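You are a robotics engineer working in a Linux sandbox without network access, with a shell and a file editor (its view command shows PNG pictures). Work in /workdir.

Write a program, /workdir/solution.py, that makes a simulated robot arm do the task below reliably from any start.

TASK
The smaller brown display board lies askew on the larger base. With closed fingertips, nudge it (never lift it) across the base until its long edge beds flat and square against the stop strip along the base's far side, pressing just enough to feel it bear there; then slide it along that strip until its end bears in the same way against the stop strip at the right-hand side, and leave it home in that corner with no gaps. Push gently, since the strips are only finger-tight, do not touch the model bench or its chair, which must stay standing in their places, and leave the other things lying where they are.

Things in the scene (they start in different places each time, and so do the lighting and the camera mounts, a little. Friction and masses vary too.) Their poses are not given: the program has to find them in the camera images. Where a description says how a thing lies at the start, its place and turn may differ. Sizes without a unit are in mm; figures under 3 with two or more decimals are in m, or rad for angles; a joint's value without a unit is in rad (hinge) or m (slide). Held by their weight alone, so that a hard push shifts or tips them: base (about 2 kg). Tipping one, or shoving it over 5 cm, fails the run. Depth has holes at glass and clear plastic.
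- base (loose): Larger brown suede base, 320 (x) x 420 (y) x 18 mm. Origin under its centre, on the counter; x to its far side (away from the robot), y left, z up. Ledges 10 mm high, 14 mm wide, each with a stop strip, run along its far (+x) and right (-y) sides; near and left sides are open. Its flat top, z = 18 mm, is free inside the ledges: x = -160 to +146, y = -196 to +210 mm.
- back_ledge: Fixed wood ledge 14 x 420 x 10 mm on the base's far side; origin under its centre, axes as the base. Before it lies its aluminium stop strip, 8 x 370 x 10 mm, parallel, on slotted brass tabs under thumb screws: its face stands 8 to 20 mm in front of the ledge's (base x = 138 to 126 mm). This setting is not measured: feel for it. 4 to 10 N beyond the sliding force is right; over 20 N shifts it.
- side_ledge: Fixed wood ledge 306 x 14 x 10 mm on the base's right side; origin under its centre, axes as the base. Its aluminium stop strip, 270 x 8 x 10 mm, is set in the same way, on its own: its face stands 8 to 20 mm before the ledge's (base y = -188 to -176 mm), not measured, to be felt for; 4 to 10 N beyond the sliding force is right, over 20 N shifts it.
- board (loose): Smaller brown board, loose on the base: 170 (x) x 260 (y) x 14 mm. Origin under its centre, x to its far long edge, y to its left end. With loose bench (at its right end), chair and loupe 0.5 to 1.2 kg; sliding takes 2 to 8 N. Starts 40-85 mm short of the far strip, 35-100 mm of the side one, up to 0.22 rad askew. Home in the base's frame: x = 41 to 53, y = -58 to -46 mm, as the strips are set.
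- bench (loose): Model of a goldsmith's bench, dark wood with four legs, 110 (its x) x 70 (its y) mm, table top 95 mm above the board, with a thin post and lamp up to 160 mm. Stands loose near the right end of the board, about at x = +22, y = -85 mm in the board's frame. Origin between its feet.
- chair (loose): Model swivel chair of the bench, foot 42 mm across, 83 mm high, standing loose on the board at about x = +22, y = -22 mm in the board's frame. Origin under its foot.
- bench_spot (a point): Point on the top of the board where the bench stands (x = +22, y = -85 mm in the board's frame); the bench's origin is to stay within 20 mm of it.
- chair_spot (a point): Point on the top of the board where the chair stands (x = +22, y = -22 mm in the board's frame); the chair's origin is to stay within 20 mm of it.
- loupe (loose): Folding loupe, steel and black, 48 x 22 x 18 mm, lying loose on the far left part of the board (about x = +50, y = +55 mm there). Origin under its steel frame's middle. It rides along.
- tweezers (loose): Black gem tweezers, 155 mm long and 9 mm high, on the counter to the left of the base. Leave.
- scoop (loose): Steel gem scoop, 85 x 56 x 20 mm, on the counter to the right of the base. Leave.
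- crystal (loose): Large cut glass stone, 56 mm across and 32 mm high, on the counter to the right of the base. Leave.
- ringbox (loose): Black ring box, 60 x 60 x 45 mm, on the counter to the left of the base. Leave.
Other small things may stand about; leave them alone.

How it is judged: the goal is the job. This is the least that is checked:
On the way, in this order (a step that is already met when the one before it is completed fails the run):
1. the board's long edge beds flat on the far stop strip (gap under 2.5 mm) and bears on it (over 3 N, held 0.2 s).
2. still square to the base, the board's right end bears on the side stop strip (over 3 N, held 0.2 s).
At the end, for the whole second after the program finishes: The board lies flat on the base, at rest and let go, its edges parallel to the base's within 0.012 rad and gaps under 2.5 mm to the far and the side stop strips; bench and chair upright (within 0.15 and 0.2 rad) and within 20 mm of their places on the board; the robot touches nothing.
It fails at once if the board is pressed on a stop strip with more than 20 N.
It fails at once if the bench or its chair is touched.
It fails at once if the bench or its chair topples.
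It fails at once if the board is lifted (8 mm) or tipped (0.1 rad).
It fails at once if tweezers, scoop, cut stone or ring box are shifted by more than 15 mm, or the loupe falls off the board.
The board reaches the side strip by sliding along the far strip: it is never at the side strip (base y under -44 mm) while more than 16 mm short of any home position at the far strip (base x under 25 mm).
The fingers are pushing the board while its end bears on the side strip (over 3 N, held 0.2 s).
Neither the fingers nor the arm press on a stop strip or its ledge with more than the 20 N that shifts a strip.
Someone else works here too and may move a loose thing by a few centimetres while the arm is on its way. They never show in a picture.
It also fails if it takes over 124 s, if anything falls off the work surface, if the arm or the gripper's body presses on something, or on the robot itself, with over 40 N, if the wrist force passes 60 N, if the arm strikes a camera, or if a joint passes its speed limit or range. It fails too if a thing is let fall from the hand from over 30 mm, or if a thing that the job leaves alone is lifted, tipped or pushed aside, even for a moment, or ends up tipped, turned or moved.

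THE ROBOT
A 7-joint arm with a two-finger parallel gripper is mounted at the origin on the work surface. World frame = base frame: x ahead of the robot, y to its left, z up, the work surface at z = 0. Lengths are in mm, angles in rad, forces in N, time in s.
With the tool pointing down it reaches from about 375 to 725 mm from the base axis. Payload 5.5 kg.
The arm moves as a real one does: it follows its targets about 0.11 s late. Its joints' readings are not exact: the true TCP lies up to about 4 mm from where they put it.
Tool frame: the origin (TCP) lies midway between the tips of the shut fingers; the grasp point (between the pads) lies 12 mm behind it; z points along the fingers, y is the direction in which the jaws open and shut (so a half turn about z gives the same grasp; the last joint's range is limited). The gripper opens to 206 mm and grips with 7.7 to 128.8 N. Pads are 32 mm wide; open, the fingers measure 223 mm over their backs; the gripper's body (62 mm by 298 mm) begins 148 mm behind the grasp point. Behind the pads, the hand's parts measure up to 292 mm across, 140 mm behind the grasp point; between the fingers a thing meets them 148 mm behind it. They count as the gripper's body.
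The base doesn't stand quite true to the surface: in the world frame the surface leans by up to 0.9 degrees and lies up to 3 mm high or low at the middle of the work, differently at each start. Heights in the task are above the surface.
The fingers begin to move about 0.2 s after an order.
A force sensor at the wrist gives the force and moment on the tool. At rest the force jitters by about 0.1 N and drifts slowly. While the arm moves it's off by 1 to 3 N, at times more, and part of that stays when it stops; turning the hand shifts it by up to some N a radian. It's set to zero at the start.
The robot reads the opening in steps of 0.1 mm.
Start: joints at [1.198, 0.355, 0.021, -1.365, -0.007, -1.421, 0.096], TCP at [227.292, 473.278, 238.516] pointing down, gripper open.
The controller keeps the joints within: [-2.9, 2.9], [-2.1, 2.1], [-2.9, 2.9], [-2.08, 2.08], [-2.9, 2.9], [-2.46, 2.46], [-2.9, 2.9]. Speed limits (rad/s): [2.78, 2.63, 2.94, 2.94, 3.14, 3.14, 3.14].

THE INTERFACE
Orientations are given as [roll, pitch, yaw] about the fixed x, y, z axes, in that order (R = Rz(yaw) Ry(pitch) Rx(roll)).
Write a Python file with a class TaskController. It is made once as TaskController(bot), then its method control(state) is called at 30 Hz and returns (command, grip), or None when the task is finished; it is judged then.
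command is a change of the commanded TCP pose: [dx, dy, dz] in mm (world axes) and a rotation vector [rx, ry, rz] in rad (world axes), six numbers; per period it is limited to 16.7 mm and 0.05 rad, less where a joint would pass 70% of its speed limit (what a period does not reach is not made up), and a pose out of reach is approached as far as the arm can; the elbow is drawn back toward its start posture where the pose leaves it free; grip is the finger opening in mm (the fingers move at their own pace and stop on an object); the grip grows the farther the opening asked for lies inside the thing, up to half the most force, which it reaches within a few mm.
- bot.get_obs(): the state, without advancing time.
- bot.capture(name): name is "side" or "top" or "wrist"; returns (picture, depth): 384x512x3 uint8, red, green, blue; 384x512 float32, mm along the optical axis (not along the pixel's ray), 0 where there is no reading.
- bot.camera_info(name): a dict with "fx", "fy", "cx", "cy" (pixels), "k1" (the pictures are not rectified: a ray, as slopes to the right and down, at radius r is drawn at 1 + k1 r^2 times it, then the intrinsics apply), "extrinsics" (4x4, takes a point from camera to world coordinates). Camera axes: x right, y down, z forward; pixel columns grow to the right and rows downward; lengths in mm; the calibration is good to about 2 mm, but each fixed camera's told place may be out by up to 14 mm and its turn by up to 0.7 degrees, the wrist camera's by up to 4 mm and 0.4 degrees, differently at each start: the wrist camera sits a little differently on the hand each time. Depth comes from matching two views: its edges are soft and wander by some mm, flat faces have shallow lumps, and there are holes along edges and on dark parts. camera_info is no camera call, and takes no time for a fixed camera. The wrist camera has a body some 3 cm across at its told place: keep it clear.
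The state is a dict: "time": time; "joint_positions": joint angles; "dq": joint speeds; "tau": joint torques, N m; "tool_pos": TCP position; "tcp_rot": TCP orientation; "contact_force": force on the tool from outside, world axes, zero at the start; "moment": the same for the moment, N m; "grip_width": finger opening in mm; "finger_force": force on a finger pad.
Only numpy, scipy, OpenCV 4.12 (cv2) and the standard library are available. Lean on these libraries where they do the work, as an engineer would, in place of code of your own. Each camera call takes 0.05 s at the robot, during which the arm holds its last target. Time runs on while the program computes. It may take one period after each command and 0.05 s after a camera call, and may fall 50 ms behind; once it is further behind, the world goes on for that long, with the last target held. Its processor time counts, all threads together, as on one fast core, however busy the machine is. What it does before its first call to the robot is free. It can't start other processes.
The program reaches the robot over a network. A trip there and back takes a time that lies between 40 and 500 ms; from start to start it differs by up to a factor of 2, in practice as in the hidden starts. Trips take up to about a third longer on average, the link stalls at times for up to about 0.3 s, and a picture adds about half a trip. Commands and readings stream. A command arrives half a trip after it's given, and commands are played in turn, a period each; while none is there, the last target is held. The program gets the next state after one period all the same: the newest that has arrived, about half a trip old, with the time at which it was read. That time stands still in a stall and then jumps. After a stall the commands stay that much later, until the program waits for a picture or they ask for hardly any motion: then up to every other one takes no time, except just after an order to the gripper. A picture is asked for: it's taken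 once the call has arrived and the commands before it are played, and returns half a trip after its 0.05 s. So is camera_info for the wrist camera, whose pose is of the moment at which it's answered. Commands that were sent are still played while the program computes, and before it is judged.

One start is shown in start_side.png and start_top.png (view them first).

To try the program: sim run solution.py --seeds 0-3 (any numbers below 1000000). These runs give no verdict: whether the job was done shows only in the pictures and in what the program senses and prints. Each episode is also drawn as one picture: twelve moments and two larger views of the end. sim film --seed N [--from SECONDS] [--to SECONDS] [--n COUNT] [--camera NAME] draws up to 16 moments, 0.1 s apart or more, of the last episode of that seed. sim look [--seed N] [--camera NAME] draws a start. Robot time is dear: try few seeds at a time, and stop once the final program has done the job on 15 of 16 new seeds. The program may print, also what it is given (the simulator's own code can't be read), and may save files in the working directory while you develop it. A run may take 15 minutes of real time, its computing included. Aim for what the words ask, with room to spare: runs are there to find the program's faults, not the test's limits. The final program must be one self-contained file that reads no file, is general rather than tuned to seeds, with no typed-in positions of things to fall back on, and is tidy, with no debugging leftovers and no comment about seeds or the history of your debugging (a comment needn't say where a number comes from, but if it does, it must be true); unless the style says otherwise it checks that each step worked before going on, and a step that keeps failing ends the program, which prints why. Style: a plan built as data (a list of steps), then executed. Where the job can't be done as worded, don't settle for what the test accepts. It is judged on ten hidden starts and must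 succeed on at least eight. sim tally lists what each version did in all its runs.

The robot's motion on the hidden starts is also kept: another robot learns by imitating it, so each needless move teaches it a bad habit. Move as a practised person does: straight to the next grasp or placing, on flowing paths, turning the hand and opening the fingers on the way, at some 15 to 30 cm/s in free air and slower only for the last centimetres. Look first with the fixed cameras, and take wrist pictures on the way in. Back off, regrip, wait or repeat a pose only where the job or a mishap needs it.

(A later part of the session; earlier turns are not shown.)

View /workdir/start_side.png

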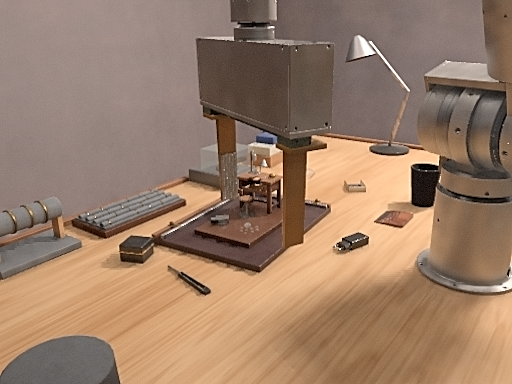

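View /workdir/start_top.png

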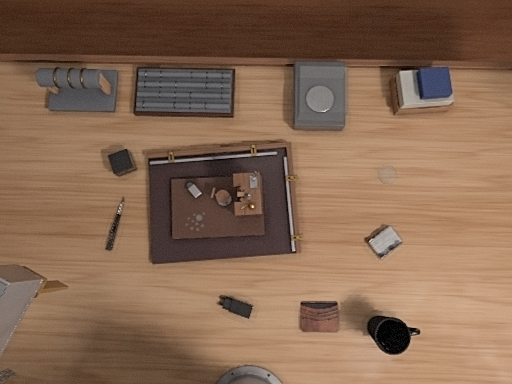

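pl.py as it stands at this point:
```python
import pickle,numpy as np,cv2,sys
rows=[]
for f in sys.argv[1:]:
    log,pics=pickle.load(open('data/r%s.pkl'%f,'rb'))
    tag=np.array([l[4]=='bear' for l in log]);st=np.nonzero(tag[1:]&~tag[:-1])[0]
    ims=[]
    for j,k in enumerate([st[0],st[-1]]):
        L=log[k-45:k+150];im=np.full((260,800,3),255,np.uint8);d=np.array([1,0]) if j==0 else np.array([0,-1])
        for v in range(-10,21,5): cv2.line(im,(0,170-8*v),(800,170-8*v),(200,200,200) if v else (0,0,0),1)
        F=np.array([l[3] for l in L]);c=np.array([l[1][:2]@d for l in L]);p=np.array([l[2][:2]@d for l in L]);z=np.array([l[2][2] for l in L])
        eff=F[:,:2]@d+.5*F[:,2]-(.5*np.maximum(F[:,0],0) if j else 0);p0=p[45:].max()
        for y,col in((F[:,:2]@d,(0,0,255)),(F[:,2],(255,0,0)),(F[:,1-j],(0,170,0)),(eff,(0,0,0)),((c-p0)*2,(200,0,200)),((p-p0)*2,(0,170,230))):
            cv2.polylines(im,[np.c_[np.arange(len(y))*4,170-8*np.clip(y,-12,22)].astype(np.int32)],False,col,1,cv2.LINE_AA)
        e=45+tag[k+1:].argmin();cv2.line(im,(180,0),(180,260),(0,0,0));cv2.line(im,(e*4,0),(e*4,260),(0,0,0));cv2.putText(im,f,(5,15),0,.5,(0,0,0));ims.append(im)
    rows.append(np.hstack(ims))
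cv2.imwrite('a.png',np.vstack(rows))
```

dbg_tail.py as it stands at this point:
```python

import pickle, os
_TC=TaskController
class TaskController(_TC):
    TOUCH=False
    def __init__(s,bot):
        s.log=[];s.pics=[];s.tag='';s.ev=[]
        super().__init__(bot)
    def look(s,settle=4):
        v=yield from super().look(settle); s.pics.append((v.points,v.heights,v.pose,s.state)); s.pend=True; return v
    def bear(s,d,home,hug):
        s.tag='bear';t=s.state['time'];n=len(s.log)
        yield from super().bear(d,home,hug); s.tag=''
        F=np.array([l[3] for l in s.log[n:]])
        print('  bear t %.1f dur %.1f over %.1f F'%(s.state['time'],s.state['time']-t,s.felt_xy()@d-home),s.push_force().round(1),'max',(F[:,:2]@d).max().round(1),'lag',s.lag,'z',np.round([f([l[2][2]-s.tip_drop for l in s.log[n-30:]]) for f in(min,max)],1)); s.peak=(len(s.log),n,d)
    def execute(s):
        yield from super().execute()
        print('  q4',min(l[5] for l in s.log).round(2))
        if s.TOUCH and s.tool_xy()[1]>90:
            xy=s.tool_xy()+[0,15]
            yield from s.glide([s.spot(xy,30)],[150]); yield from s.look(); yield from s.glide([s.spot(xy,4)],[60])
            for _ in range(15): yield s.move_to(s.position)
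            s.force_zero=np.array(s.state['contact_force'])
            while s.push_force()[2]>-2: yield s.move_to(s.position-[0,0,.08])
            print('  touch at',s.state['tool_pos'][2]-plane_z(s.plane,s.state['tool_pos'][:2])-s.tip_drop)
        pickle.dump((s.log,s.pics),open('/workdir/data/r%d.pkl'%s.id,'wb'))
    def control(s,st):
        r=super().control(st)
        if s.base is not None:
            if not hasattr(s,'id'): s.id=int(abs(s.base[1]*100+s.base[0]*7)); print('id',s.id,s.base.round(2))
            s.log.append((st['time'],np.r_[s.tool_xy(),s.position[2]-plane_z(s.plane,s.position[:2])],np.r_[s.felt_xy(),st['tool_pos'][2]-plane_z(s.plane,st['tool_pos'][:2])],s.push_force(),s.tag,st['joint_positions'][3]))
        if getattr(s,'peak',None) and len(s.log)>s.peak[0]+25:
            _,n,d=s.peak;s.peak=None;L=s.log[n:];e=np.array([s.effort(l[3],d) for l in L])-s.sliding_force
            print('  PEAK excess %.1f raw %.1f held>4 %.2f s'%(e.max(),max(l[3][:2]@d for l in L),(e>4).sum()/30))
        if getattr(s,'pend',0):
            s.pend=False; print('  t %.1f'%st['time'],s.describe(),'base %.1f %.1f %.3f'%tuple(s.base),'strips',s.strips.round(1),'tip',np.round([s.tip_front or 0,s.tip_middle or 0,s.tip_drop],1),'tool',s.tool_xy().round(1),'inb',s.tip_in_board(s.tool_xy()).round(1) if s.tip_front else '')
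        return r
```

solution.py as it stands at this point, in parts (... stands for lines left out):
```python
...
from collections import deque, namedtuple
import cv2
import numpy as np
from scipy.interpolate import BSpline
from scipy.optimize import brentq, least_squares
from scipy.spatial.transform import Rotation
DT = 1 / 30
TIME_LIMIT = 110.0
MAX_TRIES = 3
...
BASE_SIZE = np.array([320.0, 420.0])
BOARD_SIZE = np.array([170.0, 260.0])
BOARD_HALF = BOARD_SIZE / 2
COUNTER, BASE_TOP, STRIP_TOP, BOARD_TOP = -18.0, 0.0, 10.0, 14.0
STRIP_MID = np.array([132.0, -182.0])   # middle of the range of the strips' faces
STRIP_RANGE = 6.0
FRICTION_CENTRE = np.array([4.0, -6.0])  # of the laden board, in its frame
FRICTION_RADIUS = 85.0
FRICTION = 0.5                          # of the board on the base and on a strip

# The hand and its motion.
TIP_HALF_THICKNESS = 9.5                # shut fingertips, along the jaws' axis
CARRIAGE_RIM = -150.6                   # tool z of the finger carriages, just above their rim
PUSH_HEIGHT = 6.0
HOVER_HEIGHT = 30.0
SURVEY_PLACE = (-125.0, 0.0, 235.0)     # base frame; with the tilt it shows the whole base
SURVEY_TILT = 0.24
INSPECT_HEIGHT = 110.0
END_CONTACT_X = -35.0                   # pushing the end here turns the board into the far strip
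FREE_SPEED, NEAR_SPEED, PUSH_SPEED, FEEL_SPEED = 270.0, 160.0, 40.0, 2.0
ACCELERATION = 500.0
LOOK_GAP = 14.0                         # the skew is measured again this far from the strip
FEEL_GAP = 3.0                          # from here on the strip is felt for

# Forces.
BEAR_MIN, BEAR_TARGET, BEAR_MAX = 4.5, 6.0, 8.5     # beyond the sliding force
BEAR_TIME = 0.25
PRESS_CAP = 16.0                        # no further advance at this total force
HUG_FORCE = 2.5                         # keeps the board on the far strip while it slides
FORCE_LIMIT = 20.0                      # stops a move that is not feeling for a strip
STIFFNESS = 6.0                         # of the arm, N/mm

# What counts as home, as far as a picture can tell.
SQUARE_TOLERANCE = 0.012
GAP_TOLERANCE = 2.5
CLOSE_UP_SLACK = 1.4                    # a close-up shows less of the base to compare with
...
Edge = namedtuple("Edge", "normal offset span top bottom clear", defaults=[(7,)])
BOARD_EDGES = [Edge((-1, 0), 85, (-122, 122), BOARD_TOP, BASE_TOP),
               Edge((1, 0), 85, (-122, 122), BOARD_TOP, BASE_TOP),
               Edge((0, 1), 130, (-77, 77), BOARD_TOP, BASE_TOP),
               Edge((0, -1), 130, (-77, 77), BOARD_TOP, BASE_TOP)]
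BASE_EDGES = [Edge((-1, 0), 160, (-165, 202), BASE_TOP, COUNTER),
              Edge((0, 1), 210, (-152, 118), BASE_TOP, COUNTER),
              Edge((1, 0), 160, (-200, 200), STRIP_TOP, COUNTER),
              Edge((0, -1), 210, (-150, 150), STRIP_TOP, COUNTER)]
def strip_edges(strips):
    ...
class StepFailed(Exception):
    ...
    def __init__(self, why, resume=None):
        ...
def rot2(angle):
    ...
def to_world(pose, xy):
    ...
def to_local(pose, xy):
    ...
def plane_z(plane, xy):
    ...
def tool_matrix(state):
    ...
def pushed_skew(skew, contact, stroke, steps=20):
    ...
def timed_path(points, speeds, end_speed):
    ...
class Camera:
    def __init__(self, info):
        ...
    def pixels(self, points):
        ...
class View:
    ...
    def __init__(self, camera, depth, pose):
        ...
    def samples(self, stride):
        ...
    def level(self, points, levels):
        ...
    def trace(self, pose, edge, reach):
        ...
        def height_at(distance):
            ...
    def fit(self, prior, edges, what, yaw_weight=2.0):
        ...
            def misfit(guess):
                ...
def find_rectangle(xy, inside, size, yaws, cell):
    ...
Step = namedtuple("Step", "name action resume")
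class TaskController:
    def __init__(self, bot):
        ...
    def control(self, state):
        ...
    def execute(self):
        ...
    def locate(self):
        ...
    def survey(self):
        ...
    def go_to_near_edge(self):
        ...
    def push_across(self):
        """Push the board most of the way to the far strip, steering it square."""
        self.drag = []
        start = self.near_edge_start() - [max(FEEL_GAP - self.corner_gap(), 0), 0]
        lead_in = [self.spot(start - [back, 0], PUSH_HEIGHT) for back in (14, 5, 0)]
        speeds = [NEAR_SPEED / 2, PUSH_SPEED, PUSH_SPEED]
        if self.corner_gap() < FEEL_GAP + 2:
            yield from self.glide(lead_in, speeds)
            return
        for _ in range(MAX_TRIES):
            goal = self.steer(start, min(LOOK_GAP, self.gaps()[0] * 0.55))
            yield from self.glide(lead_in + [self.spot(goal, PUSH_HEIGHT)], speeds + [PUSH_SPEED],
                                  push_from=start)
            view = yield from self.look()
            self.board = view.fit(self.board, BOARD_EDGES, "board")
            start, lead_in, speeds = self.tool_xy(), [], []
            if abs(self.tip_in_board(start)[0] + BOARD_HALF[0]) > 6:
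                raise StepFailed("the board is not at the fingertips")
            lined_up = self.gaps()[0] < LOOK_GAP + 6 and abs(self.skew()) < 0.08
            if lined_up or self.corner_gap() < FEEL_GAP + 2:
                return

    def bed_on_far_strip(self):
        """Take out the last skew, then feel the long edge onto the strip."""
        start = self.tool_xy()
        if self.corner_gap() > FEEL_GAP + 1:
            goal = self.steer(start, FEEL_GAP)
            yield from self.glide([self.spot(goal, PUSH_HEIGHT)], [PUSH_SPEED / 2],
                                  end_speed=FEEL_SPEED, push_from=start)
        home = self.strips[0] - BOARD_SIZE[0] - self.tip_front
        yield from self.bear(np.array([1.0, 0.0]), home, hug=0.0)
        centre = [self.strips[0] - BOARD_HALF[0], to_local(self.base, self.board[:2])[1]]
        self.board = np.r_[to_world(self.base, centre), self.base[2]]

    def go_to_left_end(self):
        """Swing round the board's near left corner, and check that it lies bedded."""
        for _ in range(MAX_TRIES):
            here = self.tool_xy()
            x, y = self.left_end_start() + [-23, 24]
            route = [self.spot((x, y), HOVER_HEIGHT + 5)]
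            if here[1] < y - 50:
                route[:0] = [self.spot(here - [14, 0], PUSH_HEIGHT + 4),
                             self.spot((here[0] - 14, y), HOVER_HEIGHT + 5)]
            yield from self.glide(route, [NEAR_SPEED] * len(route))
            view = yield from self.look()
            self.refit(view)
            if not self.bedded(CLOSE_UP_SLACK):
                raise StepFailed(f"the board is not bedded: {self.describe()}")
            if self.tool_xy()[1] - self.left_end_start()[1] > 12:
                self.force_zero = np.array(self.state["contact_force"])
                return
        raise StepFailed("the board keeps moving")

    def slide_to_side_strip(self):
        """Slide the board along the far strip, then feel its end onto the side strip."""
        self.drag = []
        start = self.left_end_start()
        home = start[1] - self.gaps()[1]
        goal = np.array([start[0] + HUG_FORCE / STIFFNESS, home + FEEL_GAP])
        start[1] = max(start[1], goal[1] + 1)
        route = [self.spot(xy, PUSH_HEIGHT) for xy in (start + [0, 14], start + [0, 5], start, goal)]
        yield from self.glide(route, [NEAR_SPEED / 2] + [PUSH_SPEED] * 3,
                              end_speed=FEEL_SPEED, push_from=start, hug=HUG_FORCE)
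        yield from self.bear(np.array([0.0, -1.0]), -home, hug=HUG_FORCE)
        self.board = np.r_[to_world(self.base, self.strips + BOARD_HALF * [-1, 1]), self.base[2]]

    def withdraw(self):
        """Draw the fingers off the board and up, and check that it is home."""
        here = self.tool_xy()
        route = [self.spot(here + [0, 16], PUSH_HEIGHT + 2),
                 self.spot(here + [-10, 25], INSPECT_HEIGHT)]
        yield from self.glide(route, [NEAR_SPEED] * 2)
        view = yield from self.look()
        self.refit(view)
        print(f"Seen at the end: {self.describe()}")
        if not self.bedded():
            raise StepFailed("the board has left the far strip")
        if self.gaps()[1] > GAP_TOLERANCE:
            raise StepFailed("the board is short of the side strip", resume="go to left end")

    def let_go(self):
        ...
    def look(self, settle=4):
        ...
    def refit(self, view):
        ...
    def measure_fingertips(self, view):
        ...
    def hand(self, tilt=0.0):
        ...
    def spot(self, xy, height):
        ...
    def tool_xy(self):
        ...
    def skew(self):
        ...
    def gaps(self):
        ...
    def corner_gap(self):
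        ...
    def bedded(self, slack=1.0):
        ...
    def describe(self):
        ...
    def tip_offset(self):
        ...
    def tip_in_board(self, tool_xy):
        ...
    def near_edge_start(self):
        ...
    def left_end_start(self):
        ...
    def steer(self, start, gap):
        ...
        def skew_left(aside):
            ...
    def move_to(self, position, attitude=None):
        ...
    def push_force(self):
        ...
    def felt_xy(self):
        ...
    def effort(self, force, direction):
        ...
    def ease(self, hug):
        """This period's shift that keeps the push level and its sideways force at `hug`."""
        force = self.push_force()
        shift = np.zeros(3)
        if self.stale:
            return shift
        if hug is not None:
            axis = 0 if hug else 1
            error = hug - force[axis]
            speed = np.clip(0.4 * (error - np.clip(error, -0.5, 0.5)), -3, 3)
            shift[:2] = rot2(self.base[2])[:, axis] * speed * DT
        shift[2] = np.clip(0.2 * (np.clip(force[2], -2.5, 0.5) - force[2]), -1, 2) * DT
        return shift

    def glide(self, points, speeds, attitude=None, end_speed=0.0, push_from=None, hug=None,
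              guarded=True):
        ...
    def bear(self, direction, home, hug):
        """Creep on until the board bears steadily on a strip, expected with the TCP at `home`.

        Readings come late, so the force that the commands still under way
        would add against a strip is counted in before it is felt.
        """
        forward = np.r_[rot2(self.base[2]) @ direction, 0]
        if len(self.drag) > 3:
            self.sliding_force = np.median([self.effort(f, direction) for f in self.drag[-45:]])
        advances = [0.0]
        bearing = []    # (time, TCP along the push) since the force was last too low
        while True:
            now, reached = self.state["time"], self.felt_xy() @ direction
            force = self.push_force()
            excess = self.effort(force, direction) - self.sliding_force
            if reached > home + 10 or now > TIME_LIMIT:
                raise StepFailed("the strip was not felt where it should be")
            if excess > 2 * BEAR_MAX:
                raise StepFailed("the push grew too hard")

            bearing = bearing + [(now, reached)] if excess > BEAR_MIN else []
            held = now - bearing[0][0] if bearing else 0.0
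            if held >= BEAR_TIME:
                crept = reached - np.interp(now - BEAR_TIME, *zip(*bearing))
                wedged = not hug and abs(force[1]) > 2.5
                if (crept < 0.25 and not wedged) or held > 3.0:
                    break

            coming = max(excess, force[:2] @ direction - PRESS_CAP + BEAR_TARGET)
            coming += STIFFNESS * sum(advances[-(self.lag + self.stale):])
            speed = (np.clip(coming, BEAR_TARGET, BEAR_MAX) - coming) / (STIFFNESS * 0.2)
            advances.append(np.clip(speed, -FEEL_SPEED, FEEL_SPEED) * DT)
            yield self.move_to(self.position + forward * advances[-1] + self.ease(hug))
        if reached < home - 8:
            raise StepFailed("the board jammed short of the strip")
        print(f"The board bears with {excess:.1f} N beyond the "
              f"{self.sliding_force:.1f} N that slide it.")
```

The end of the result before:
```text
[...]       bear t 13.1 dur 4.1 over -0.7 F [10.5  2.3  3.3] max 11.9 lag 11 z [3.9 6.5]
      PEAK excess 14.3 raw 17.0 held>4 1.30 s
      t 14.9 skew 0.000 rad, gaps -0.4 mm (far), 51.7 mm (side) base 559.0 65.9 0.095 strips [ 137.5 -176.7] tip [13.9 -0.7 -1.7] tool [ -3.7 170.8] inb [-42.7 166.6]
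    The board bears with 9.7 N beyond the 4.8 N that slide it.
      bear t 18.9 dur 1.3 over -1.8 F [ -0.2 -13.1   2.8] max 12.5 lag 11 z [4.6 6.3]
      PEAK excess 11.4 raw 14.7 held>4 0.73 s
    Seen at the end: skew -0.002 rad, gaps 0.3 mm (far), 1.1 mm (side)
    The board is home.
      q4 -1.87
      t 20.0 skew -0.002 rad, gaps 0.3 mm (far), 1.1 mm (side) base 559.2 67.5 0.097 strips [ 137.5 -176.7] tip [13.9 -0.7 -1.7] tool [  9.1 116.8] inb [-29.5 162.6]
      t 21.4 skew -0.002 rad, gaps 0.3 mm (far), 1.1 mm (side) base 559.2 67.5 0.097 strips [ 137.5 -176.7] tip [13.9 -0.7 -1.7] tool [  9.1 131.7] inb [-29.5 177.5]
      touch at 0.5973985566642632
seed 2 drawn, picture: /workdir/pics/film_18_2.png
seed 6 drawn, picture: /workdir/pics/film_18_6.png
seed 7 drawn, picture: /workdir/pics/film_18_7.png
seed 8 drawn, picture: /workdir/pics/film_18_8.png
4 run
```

```bash
cd /workdir; sed -i 's/k+150\]/k+155]/; s/p0=p\[45:\].max()/p0=p[45+tag[k+1:].argmin()]/' pl.py; python3 pl.py 2423 5950 10839 10224; python3 - <<'E'
import pickle,numpy as np
np.set_printoptions(suppress=True)
log,_=pickle.load(open('/workdir/data/r10224.pkl','rb'))
for l in log[::2]:
    if 11.3<l[0]<13.8 or 17.5<l[0]<19.5: print('%.2f'%l[0],l[1].round(2),l[2].round(2),l[3].round(1),l[4])
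E
```

View /workdir/a.png

```text
11.31 [-45.64   0.48   5.56] [-48.57   0.26   2.59] [ 8.5 -0.6 -6.5] bear
11.38 [-45.52   0.49   5.61] [-48.56   0.26   2.59] [ 8.3 -0.7 -6.1] bear
11.45 [-45.41   0.49   5.66] [-48.56   0.27   2.59] [ 8.4 -0.5 -6.1] bear
11.51 [-45.28   0.5    5.71] [-48.52   0.24   2.57] [ 7.4 -1.  -5.7] bear
11.57 [-45.19   0.5    5.76] [-48.52   0.24   2.52] [ 8.2 -0.5 -5.7] bear
11.64 [-45.11   0.5    5.81] [-48.52   0.23   2.45] [ 8.5 -0.4 -6.2] bear
11.72 [-45.02   0.5    5.86] [-48.52   0.23   2.4 ] [ 8.9 -0.7 -6.6] bear
11.77 [-44.92   0.51   5.92] [-48.52   0.22   2.36] [ 8.8 -0.8 -6.7] bear
11.85 [-44.81   0.51   5.97] [-48.53   0.21   2.31] [ 8.6 -0.8 -6.4] bear
11.91 [-44.69   0.52   6.02] [-48.52   0.2    2.27] [ 8.5 -0.6 -6.3] bear
11.97 [-44.58   0.52   6.08] [-48.53   0.21   2.23] [ 8.3 -0.7 -6.2] bear
12.04 [-44.49   0.53   6.12] [-48.53   0.2    2.21] [ 9.  -0.7 -6.2] bear
12.12 [-44.37   0.53   6.13] [-48.23   0.18   2.27] [ 4.5 -0.4  0.2] bear
12.18 [-44.24   0.53   6.12] [-47.88   0.22   2.35] [ 3.2 -0.2  2.1] bear
12.24 [-44.25   0.48   6.07] [-47.63   0.16   2.65] [8.4 2.7 3.6] bear
12.30 [-44.27   0.41   6.04] [-47.38  -0.13   3.07] [8.4 3.  3.1] bear
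12.38 [-44.27   0.35   6.  ] [-47.25  -0.29   3.4 ] [8.3 3.  3.2] bear
12.45 [-44.27   0.28   5.96] [-47.24  -0.29   3.46] [8.2 3.  3.4] bear
12.51 [-44.26   0.21   5.92] [-47.24  -0.29   3.44] [8.1 2.9 3.5] bear
12.57 [-44.23   0.15   5.89] [-47.25  -0.29   3.4 ] [8.1 2.9 3.5] bear
12.64 [-44.19   0.09   5.85] [-47.25  -0.29   3.36] [8.1 2.9 3.4] bear
12.72 [-44.19   0.02   5.81] [-47.25  -0.28   3.32] [8.5 2.8 3.4] bear
12.77 [-44.19  -0.04   5.77] [-47.22  -0.31   3.3 ] [8.8 3.  3.4] bear
12.84 [-44.19  -0.11   5.73] [-47.17  -0.4    3.26] [8.7 3.  3.3] bear
12.91 [-44.19  -0.18   5.69] [-47.13  -0.46   3.24] [9.2 2.9 3.6] bear
12.97 [-44.19  -0.24   5.65] [-47.09  -0.48   3.21] [10.1  2.8  3.5] bear
13.05 [-44.19  -0.3    5.61] [-47.09  -0.51   3.16] [11.5  2.7  3.5] bear
13.11 [-44.47  -0.32   5.64] [-47.1   -0.52   3.14] [10.5  2.3  3.3] 
13.18 [-46.37   0.22   6.09] [-47.09  -0.52   3.09] [11.9  2.3  3.5] 
13.24 [-49.2    2.99   7.05] [-47.07  -0.55   3.06] [13.1  2.1  3.4] 
13.31 [-51.77   8.44   8.35] [-47.07  -0.55   3.04] [12.2  1.5  3.5] 
13.38 [-53.85  16.25   9.91] [-47.05  -0.57   2.98] [14.7  1.4  3.5] 
13.43 [-55.48  26.08  11.68] [-47.05  -0.58   3.01] [14.5  1.5  3.5] 
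13.51 [-56.57  36.36  13.41] [-46.92  -0.56   3.46] [12.7  2.5  3.9] 
13.57 [-57.3   46.68  15.07] [-47.18  -0.51   4.48] [-0.8  0.8 -0.2] 
13.64 [-57.77  57.03  16.69] [-48.     1.15   6.13] [-1.3  1.6 -0.1] 
13.69 [-58.05  67.38  18.28] [-49.28   4.68   7.51] [-1.1  1.5  0.5] 
13.78 [-58.18  77.75  19.83] [-53.05  16.15  10.07] [-0.2  0.2 -0.9] 
17.53 [18.71 95.56  4.05] [ 18.71 107.48   4.55] [ 1.1 -3.4  2.6] 
17.59 [18.73 95.01  4.02] [ 18.76 105.2    4.56] [ 1.3 -3.8  2.2] bear
17.60 [18.74 94.88  4.01] [ 18.77 104.87   4.55] [ 1.5 -3.8  2.1] bear
17.60 [18.74 94.75  4.01] [ 18.77 104.87   4.55] [ 1.5 -3.8  2.1] bear
17.80 [18.78 94.61  3.99] [18.94 97.27  4.54] [ 0.4 -4.   2. ] bear
17.86 [18.81 94.48  3.97] [18.94 95.91  4.53] [ 0.8 -4.   2.1] bear
17.93 [18.83 94.35  3.96] [18.97 95.49  4.54] [ 1.2 -4.1  1.6] bear
18.00 [18.85 94.24  3.95] [19.04 95.32  4.52] [ 1.3 -4.8  0.8] bear
18.06 [18.87 94.13  3.95] [19.09 95.19  4.49] [ 1.3 -5.9 -1. ] bear
18.12 [18.88 94.01  3.95] [19.14 95.03  4.47] [ 1.7 -6.4 -2. ] bear
18.19 [18.89 93.89  3.95] [19.2  94.88  4.48] [ 1.8 -6.4 -2. ] bear
18.26 [18.9  93.76  3.95] [19.24 94.74  4.48] [ 1.4 -6.4 -1.9] bear
18.32 [18.92 93.64  3.95] [19.28 94.61  4.47] [ 1.7 -6.3 -2. ] bear
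18.39 [18.93 93.52  3.95] [19.34 94.46  4.47] [ 1.5 -6.5 -1.9] bear
18.46 [18.94 93.4   3.95] [19.39 94.31  4.49] [ 1.5 -6.3 -1.3] bear
18.52 [18.97 93.29  3.94] [19.4  94.08  4.55] [ 0.7 -4.3  2. ] bear
18.59 [19.02 93.3   3.91] [19.46 93.97  4.55] [ 0.1 -8.8  2.4] bear
18.66 [19.08 93.31  3.88] [19.59 93.94  4.56] [-0.2 -9.4  2.9] bear
18.73 [19.14 93.34  3.85] [19.69 93.91  4.6 ] [ -0.2 -10.5   2.9] bear
18.79 [19.2  93.38  3.82] [19.78 93.87  4.62] [ -0.3 -11.6   3. ] bear
18.87 [19.23 93.67  3.85] [19.89 93.84  4.64] [ -0.2 -13.1   2.8] 
18.93 [19.18 95.6   4.63] [19.92 93.83  4.64] [ -0.2 -13.7   2.9] 
18.99 [18.94 98.62  7.5 ] [19.93 93.83  4.64] [ -0.2 -13.8   2.9] 
19.07 [ 18.46 101.77  12.9 ] [19.92 93.83  4.63] [ -0.  -14.2   2.8] 
19.12 [ 17.73 104.76  20.69] [19.94 93.81  4.64] [ -0.3 -14.4   2.8] 
19.19 [ 16.79 107.5   30.53] [19.94 93.82  4.64] [ -0.3 -14.6   2.8] 
19.27 [ 15.81 109.74  40.8 ] [19.96 93.82  4.71] [ -0.2 -14.4   3.5] 
19.32 [ 14.81 111.59  51.15] [20.05 93.94  5.3 ] [-2.2 -5.5  4.7] 
19.39 [ 13.8  113.19  61.54] [17.73 94.59  8.55] [-0.6  0.5  1.1] 
19.47 [ 12.79 114.59  71.95] [15.46 96.87 16.23] [0.5 0.3 0.9]
```

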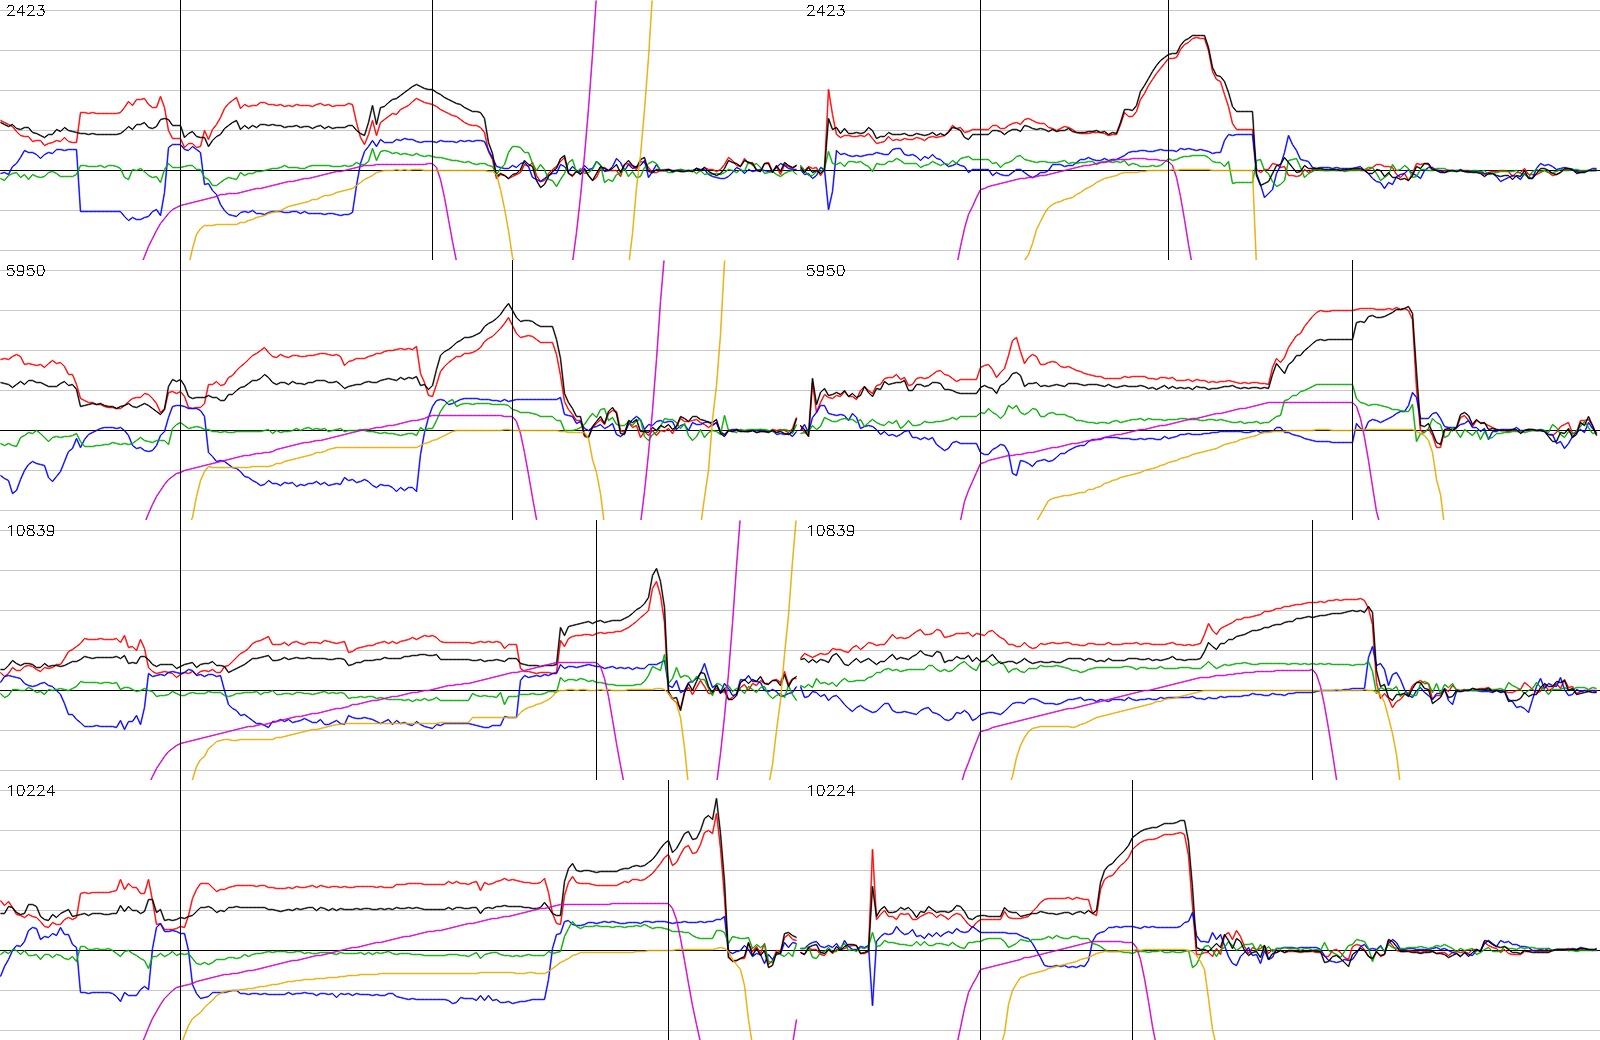

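```bash
cd /workdir; cat > ed.py <<'E'
s=open('solution.py').read()
def rep(a,b):
    global s
    assert s.count(a)==1,a
    s=s.replace(a,b)
rep('FREE_SPEED, NEAR_SPEED, PUSH_SPEED, FEEL_SPEED = 270.0, 160.0, 40.0, 2.0',
    'FREE_SPEED, NEAR_SPEED = 270.0, 180.0\nTOUCH_SPEED, PUSH_SPEED, FEEL_SPEED = 22.0, 40.0, 2.0')
rep('''BEAR_MIN, BEAR_TARGET, BEAR_MAX = 4.5, 6.0, 8.5     # beyond the sliding force
BEAR_TIME = 0.25''','''BEAR_ONSET, BEAR_MIN, BEAR_TARGET, BEAR_MAX = 3.2, 4.5, 6.0, 8.0    # beyond the sliding force
BEAR_TIME = 0.2''')
a=s.index('            bearing = bearing + ['); b=s.index('            coming = max(')
s=s[:a]+'''            bearing = bearing + [(now, reached)] if excess > BEAR_ONSET else []
            held = now - bearing[0][0] if bearing else 0.0
            # A board caught on one corner stops early and drags the fingers sideways.
            wedged = reached < home - 2 and not hug and abs(force[1]) > 2.5 and held < 4
            if excess > BEAR_MIN and not wedged:
                crept = reached - np.interp(now - BEAR_TIME, *zip(*bearing))
                # A firm press needs less proof: it lasts until the release reaches the arm.
                if crept < 0.25 and held >= (BEAR_TIME / 3 if excess > BEAR_TARGET else BEAR_TIME):
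                    break

'''+s[b:]
rep('np.clip(force[2], -2.5, 0.5)','np.clip(force[2], -6.0, 0.5)')
rep('''route[:0] = [self.spot(here - [14, 0], PUSH_HEIGHT + 4),''','''route[:0] = [self.spot(here - [5, 0], PUSH_HEIGHT),
                             self.spot(here - [16, 0], PUSH_HEIGHT + 4),''')
rep('(here[0] - 14, y)','(here[0] - 16, y)')
rep('''        route = [self.spot(here + [0, 16], PUSH_HEIGHT + 2),
                 self.spot(here + [-10, 25], INSPECT_HEIGHT)]
        yield from self.glide(route, [NEAR_SPEED] * 2)''','''        route = [self.spot(here + [0, 5], PUSH_HEIGHT), self.spot(here + [0, 18], PUSH_HEIGHT + 3),
                 self.spot(here + [-10, 25], INSPECT_HEIGHT)]
        yield from self.glide(route, [NEAR_SPEED] * 3)''')
rep('speeds = [NEAR_SPEED / 2, PUSH_SPEED, PUSH_SPEED]','speeds = [NEAR_SPEED / 2, PUSH_SPEED, TOUCH_SPEED]')
rep('[NEAR_SPEED / 2] + [PUSH_SPEED] * 3','[NEAR_SPEED / 2, PUSH_SPEED, TOUCH_SPEED, PUSH_SPEED]')
rep('[PUSH_SPEED / 2],','[TOUCH_SPEED],')
rep('TIP_HALF_THICKNESS = 9.5 ','TIP_HALF_THICKNESS = 10.0')
open('solution.py','w').write(s)
E
python3 ed.py; sed -i 's/held>4 %.2f s/held>3 %.2f s/; s/(e>4)/(e>3)/' dbg_tail.py; cat solution.py dbg_tail.py > dbg.py; sim run dbg.py --seeds 8-13 | grep -v "^ *q4"
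```

```text
seed 8: ran (22.97 s)
  peaks (forces smoothed over 0.04 s; joint_speed as a share of its limit): {'wrist_N': 16.65, 'joint_speed': 0.17}
  printed:
    id 10209 [5.6581e+02 6.2490e+01 1.2000e-01]
      t 2.9 skew -0.055 rad, gaps 56.4 mm (far), 57.9 mm (side) base 560.6 66.4 0.090 strips [ 137.6 -176.6] tip [13.9 -0.7 -1.7] tool [-120.1   -8.1] inb [-100.7  -32.3]
      t 5.2 skew -0.056 rad, gaps 56.1 mm (far), 57.5 mm (side) base 560.1 67.9 0.095 strips [ 137.6 -176.6] tip [13.9 -0.7 -1.7] tool [-127.5    9.8] inb [-109.4  -14.5]
      t 7.8 skew -0.013 rad, gaps 13.2 mm (far), 52.1 mm (side) base 560.1 67.9 0.095 strips [ 137.6 -176.6] tip [13.9 -0.7 -1.7] tool [-60.3   2.7] inb [-85.7  -5.9]
    The board bears with 4.9 N beyond the 4.7 N that slide it.
      bear t 12.7 dur 3.7 over -1.3 F [11.2  0.7 -3.3] max 13.6 lag 10 z [3.5 6.4]
      PEAK excess 8.7 raw 13.6 held>3 1.67 s
      t 14.4 skew -0.006 rad, gaps 0.4 mm (far), 51.0 mm (side) base 558.7 66.1 0.097 strips [ 137.6 -176.6] tip [13.9 -0.7 -1.7] tool [ -3.3 170.5] inb [-42.6 165.2]
    The board bears with 6.1 N beyond the 5.0 N that slide it.
      bear t 20.0 dur 2.7 over -0.6 F [  3.2 -12.2   1. ] max 12.0 lag 17 z [4.7 6.3]
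      PEAK excess 6.6 raw 12.4 held>3 0.67 s
    Seen at the end: skew 0.001 rad, gaps 0.4 mm (far), 1.0 mm (side)
    The board is home.
      t 21.2 skew 0.001 rad, gaps 0.4 mm (far), 1.0 mm (side) base 558.9 67.4 0.097 strips [ 137.6 -176.6] tip [13.9 -0.7 -1.7] tool [  8.3 116.4] inb [-29.9 162.9]
seed 9: ran (22.21 s, 0.06 s of it while the program computed)
  peaks (forces smoothed over 0.04 s; joint_speed as a share of its limit): {'wrist_N': 14.18, 'joint_speed': 0.19}
  printed:
    id 13102 [ 5.4335e+02  9.2990e+01 -8.0000e-02]
      t 2.7 skew -0.101 rad, gaps 72.7 mm (far), 75.0 mm (side) base 525.7 80.9 -0.077 strips [ 129.3 -182.6] tip [15.3  2.3 -1.9] tool [-108.5   13.8] inb [-62.6 -25.4]
      t 4.8 skew -0.103 rad, gaps 71.7 mm (far), 75.1 mm (side) base 524.6 85.2 -0.070 strips [ 129.3 -182.6] tip [15.3  2.3 -1.9] tool [-150.4   20.3] inb [-105.8  -23.5]
      t 7.9 skew -0.006 rad, gaps 12.8 mm (far), 70.4 mm (side) base 524.6 85.2 -0.070 strips [ 129.3 -182.6] tip [15.3  2.3 -1.9] tool [-69.9  10.6] inb [-86.1 -11.5]
    The board bears with 5.4 N beyond the 4.1 N that slide it.
      bear t 11.5 dur 2.3 over 0.1 F [ 9.9  2.8 -0.8] max 10.6 lag 11 z [4. 8.]
      PEAK excess 6.6 raw 10.6 held>3 0.70 s
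      t 13.2 skew -0.000 rad, gaps -0.0 mm (far), 69.9 mm (side) base 524.6 85.4 -0.068 strips [ 129.3 -182.6] tip [15.3  2.3 -1.9] tool [-13.2 183.9] inb [-42.2 164.3]
    The board bears with 6.1 N beyond the 3.3 N that slide it.
      bear t 19.2 dur 2.7 over 1.0 F [  4.3 -11.2   0.8] max 10.4 lag 12 z [6.3 6.4]
      PEAK excess 8.5 raw 13.2 held>3 0.60 s
    Seen at the end: skew 0.003 rad, gaps -0.1 mm (far), 0.4 mm (side)
    The board is home.
      t 20.4 skew 0.003 rad, gaps -0.1 mm (far), 0.4 mm (side) base 524.6 86.0 -0.068 strips [ 129.3 -182.6] tip [15.3  2.3 -1.9] tool [ -0.  112.9] inb [-28.7 163.4]
seed 10: ran (24.07 s, 0.05 s of it while the program computed)
  peaks (forces smoothed over 0.04 s; joint_speed as a share of its limit): {'wrist_N': 13.63, 'joint_speed': 0.19}
  printed:
    id 1017 [ 5.9241e+02 -3.1300e+01 -1.2000e-01]
      t 3.2 skew 0.149 rad, gaps 61.5 mm (far), 43.8 mm (side) base 590.2 -23.1 -0.121 strips [ 130.  -177.6] tip [13.2 -2.8  1. ] tool [-121.9   -7.9] inb [-90.2  20.3]
      t 5.4 skew 0.150 rad, gaps 61.5 mm (far), 43.1 mm (side) base 588.0 -28.3 -0.129 strips [ 130.  -177.6] tip [13.2 -2.8  1. ] tool [-135.7  -11.2] inb [-104.2   19.9]
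      t 8.3 skew 0.024 rad, gaps 12.8 mm (far), 50.2 mm (side) base 588.0 -28.3 -0.129 strips [ 130.  -177.6] tip [13.2 -2.8  1. ] tool [-67.1   3.8] inb [-85.9  11. ]
    The board bears with 4.7 N beyond the 2.2 N that slide it.
      bear t 14.5 dur 4.9 over 0.6 F [10.2 -0.5 -6.7] max 10.0 lag 12 z [4.7 8. ]
      PEAK excess 12.7 raw 13.6 held>3 1.33 s
      t 16.1 skew -0.003 rad, gaps -0.2 mm (far), 54.0 mm (side) base 588.3 -32.3 -0.126 strips [ 130.  -177.6] tip [13.2 -2.8  1. ] tool [-13.1 167.6] inb [-45.6 163.4]
    The board bears with 6.1 N beyond the 2.8 N that slide it.
      bear t 21.0 dur 1.9 over -0.5 F [  4.3 -10.6   0.9] max 9.8 lag 13 z [4.9 6.4]
      PEAK excess 8.0 raw 12.1 held>3 0.67 s
    Seen at the end: skew 0.001 rad, gaps -0.7 mm (far), 0.8 mm (side)
    The board is home.
      t 22.2 skew 0.001 rad, gaps -0.7 mm (far), 0.8 mm (side) base 587.5 -30.5 -0.126 strips [ 130.  -177.6] tip [13.2 -2.8  1. ] tool [  2.  113.1] inb [-30.4 162.9]
seed 11: ran (24.47 s, 0.06 s of it while the program computed)
  peaks (forces smoothed over 0.04 s; joint_speed as a share of its limit): {'wrist_N': 16.75, 'joint_speed': 0.2}
  printed:
    id 146 [ 4.9995e+02 -3.3530e+01 -1.6000e-01]
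      t 2.9 skew -0.165 rad, gaps 79.7 mm (far), 97.5 mm (side) base 508.2 -35.9 -0.177 strips [ 135.8 -187.6] tip [12.1  1.9  0.3] tool [-133.6   -1.2] inb [-82.9 -65.6]
      t 5.0 skew -0.164 rad, gaps 79.8 mm (far), 98.2 mm (side) base 507.7 -34.4 -0.177 strips [ 135.8 -187.6] tip [12.1  1.9  0.3] tool [-150.3   37.1] inb [-105.5  -31.1]
      t 8.3 skew -0.011 rad, gaps 14.7 mm (far), 94.4 mm (side) base 507.7 -34.4 -0.177 strips [ 135.8 -187.6] tip [12.1  1.9  0.3] tool [-60.3  19.7] inb [-84.  -22.3]
    The board bears with 4.5 N beyond the 5.5 N that slide it.
      bear t 14.3 dur 4.8 over -0.3 F [11.9 -0.7 -3.7] max 13.5 lag 10 z [3.6 6.9]
      PEAK excess 5.4 raw 13.6 held>3 2.57 s
      t 16.0 skew 0.005 rad, gaps -0.9 mm (far), 93.6 mm (side) base 505.9 -33.6 -0.179 strips [ 135.8 -187.6] tip [12.1  1.9  0.3] tool [ -5.4 202.1] inb [-44.  165.5]
    The board bears with 6.2 N beyond the 4.4 N that slide it.
      bear t 21.6 dur 1.6 over -0.4 F [ 1.3 -9.9  2.7] max 9.6 lag 13 z [6.  6.3]
      PEAK excess 10.3 raw 14.7 held>3 0.50 s
    Seen at the end: skew -0.000 rad, gaps 0.3 mm (far), 0.3 mm (side)
    The board is home.
      t 22.7 skew -0.000 rad, gaps 0.3 mm (far), 0.3 mm (side) base 507.1 -33.5 -0.172 strips [ 135.8 -187.6] tip [12.1  1.9  0.3] tool [  6.9 109.3] inb [-31.4 164.5]
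seed 12: ran (24.55 s)
  peaks (forces smoothed over 0.04 s; joint_speed as a share of its limit): {'wrist_N': 13.51, 'joint_speed': 0.2}
  printed:
    id 16588 [ 5.4559e+02  1.2769e+02 -1.2000e-01]
      t 2.6 skew -0.172 rad, gaps 68.2 mm (far), 54.7 mm (side) base 539.8 119.5 -0.114 strips [ 130.8 -182.4] tip [16.  -0.5 -3.4] tool [-120.2    9.5] inb [-80.6 -14.3]
      t 4.9 skew -0.170 rad, gaps 67.9 mm (far), 54.9 mm (side) base 541.3 114.7 -0.123 strips [ 130.8 -182.4] tip [16.  -0.5 -3.4] tool [-150.6    1.3] inb [-109.4  -27.6]
      t 8.1 skew -0.004 rad, gaps 12.8 mm (far), 47.0 mm (side) base 541.3 114.7 -0.123 strips [ 130.8 -182.4] tip [16.  -0.5 -3.4] tool [-69.2 -23.3] inb [-86.  -18.7]
    The board bears with 4.6 N beyond the 3.1 N that slide it.
      bear t 12.1 dur 2.6 over -0.5 F [11.1 -0.2 -6.7] max 11.0 lag 13 z [5.  8.2]
      PEAK excess 5.0 raw 11.6 held>3 0.80 s
      t 13.8 skew -0.003 rad, gaps -0.1 mm (far), 47.2 mm (side) base 540.7 115.6 -0.121 strips [ 130.8 -182.4] tip [16.  -0.5 -3.4] tool [-11.  157.3] inb [-41.3 162.2]
    The board bears with 4.6 N beyond the 3.2 N that slide it.
      bear t 21.5 dur 4.8 over 0.9 F [ 2.8 -9.5 -0.6] max 9.4 lag 15 z [4.1 6.5]
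      PEAK excess 4.8 raw 9.7 held>3 1.30 s
    Seen at the end: skew 0.001 rad, gaps 0.5 mm (far), 0.3 mm (side)
    The board is home.
      t 22.6 skew 0.001 rad, gaps 0.5 mm (far), 0.3 mm (side) base 540.5 116.5 -0.119 strips [ 130.8 -182.4] tip [16.  -0.5 -3.4] tool [  3.7 108.1] inb [-25.5 160.8]
seed 13: ran (25.61 s)
  peaks (forces smoothed over 0.04 s; joint_speed as a share of its limit): {'wrist_N': 12.85, 'joint_speed': 0.19}
  printed:
    id 11338 [ 5.6216e+02  7.4030e+01 -8.0000e-02]
      t 2.9 skew -0.217 rad, gaps 72.8 mm (far), 89.7 mm (side) base 548.3 59.4 -0.095 strips [ 126.7 -178.5] tip [15.4  2.5 -3.3] tool [-112.7   14.1] inb [-56.5 -50.9]
      t 5.2 skew -0.220 rad, gaps 73.2 mm (far), 90.8 mm (side) base 547.3 58.6 -0.093 strips [ 126.7 -178.5] tip [15.4  2.5 -3.3] tool [-157.3   40. ] inb [-105.   -36.6]
      t 8.7 skew -0.004 rad, gaps 12.8 mm (far), 81.8 mm (side) base 547.3 58.6 -0.093 strips [ 126.7 -178.5] tip [15.4  2.5 -3.3] tool [-72.6  12.3] inb [-86.1 -24.6]
    The board bears with 4.6 N beyond the 3.2 N that slide it.
      bear t 11.9 dur 1.8 over -0.7 F [ 8.8 -0.4 -1.8] max 8.6 lag 14 z [5.4 8.3]
      PEAK excess 5.5 raw 9.0 held>3 0.77 s
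      t 13.8 skew 0.001 rad, gaps -1.8 mm (far), 81.7 mm (side) base 545.1 60.2 -0.093 strips [ 126.7 -178.5] tip [15.4  2.5 -3.3] tool [-13.8 198.2] inb [-41.7 162.8]
    The board bears with 6.5 N beyond the 2.9 N that slide it.
      bear t 22.4 dur 4.9 over 1.4 F [  2.2 -11.3  -1.5] max 11.1 lag 15 z [6.2 6.6]
      PEAK excess 7.5 raw 12.1 held>3 0.73 s
    Seen at the end: skew 0.000 rad, gaps -0.7 mm (far), -0.4 mm (side)
    The board is home.
      t 23.5 skew 0.000 rad, gaps -0.7 mm (far), -0.4 mm (side) base 545.7 60.2 -0.090 strips [ 126.7 -178.5] tip [15.4  2.5 -3.3] tool [  0.7 115.4] inb [-26.2 161.8]
seed 8 drawn, picture: /workdir/pics/film_24_8.png
seed 9 drawn, picture: /workdir/pics/film_24_9.png
seed 10 drawn, picture: /workdir/pics/film_24_10.png
seed 11 drawn, picture: /workdir/pics/film_24_11.png
seed 12 drawn, picture: /workdir/pics/film_24_12.png
seed 13 drawn, picture: /workdir/pics/film_24_13.png
6 run
```

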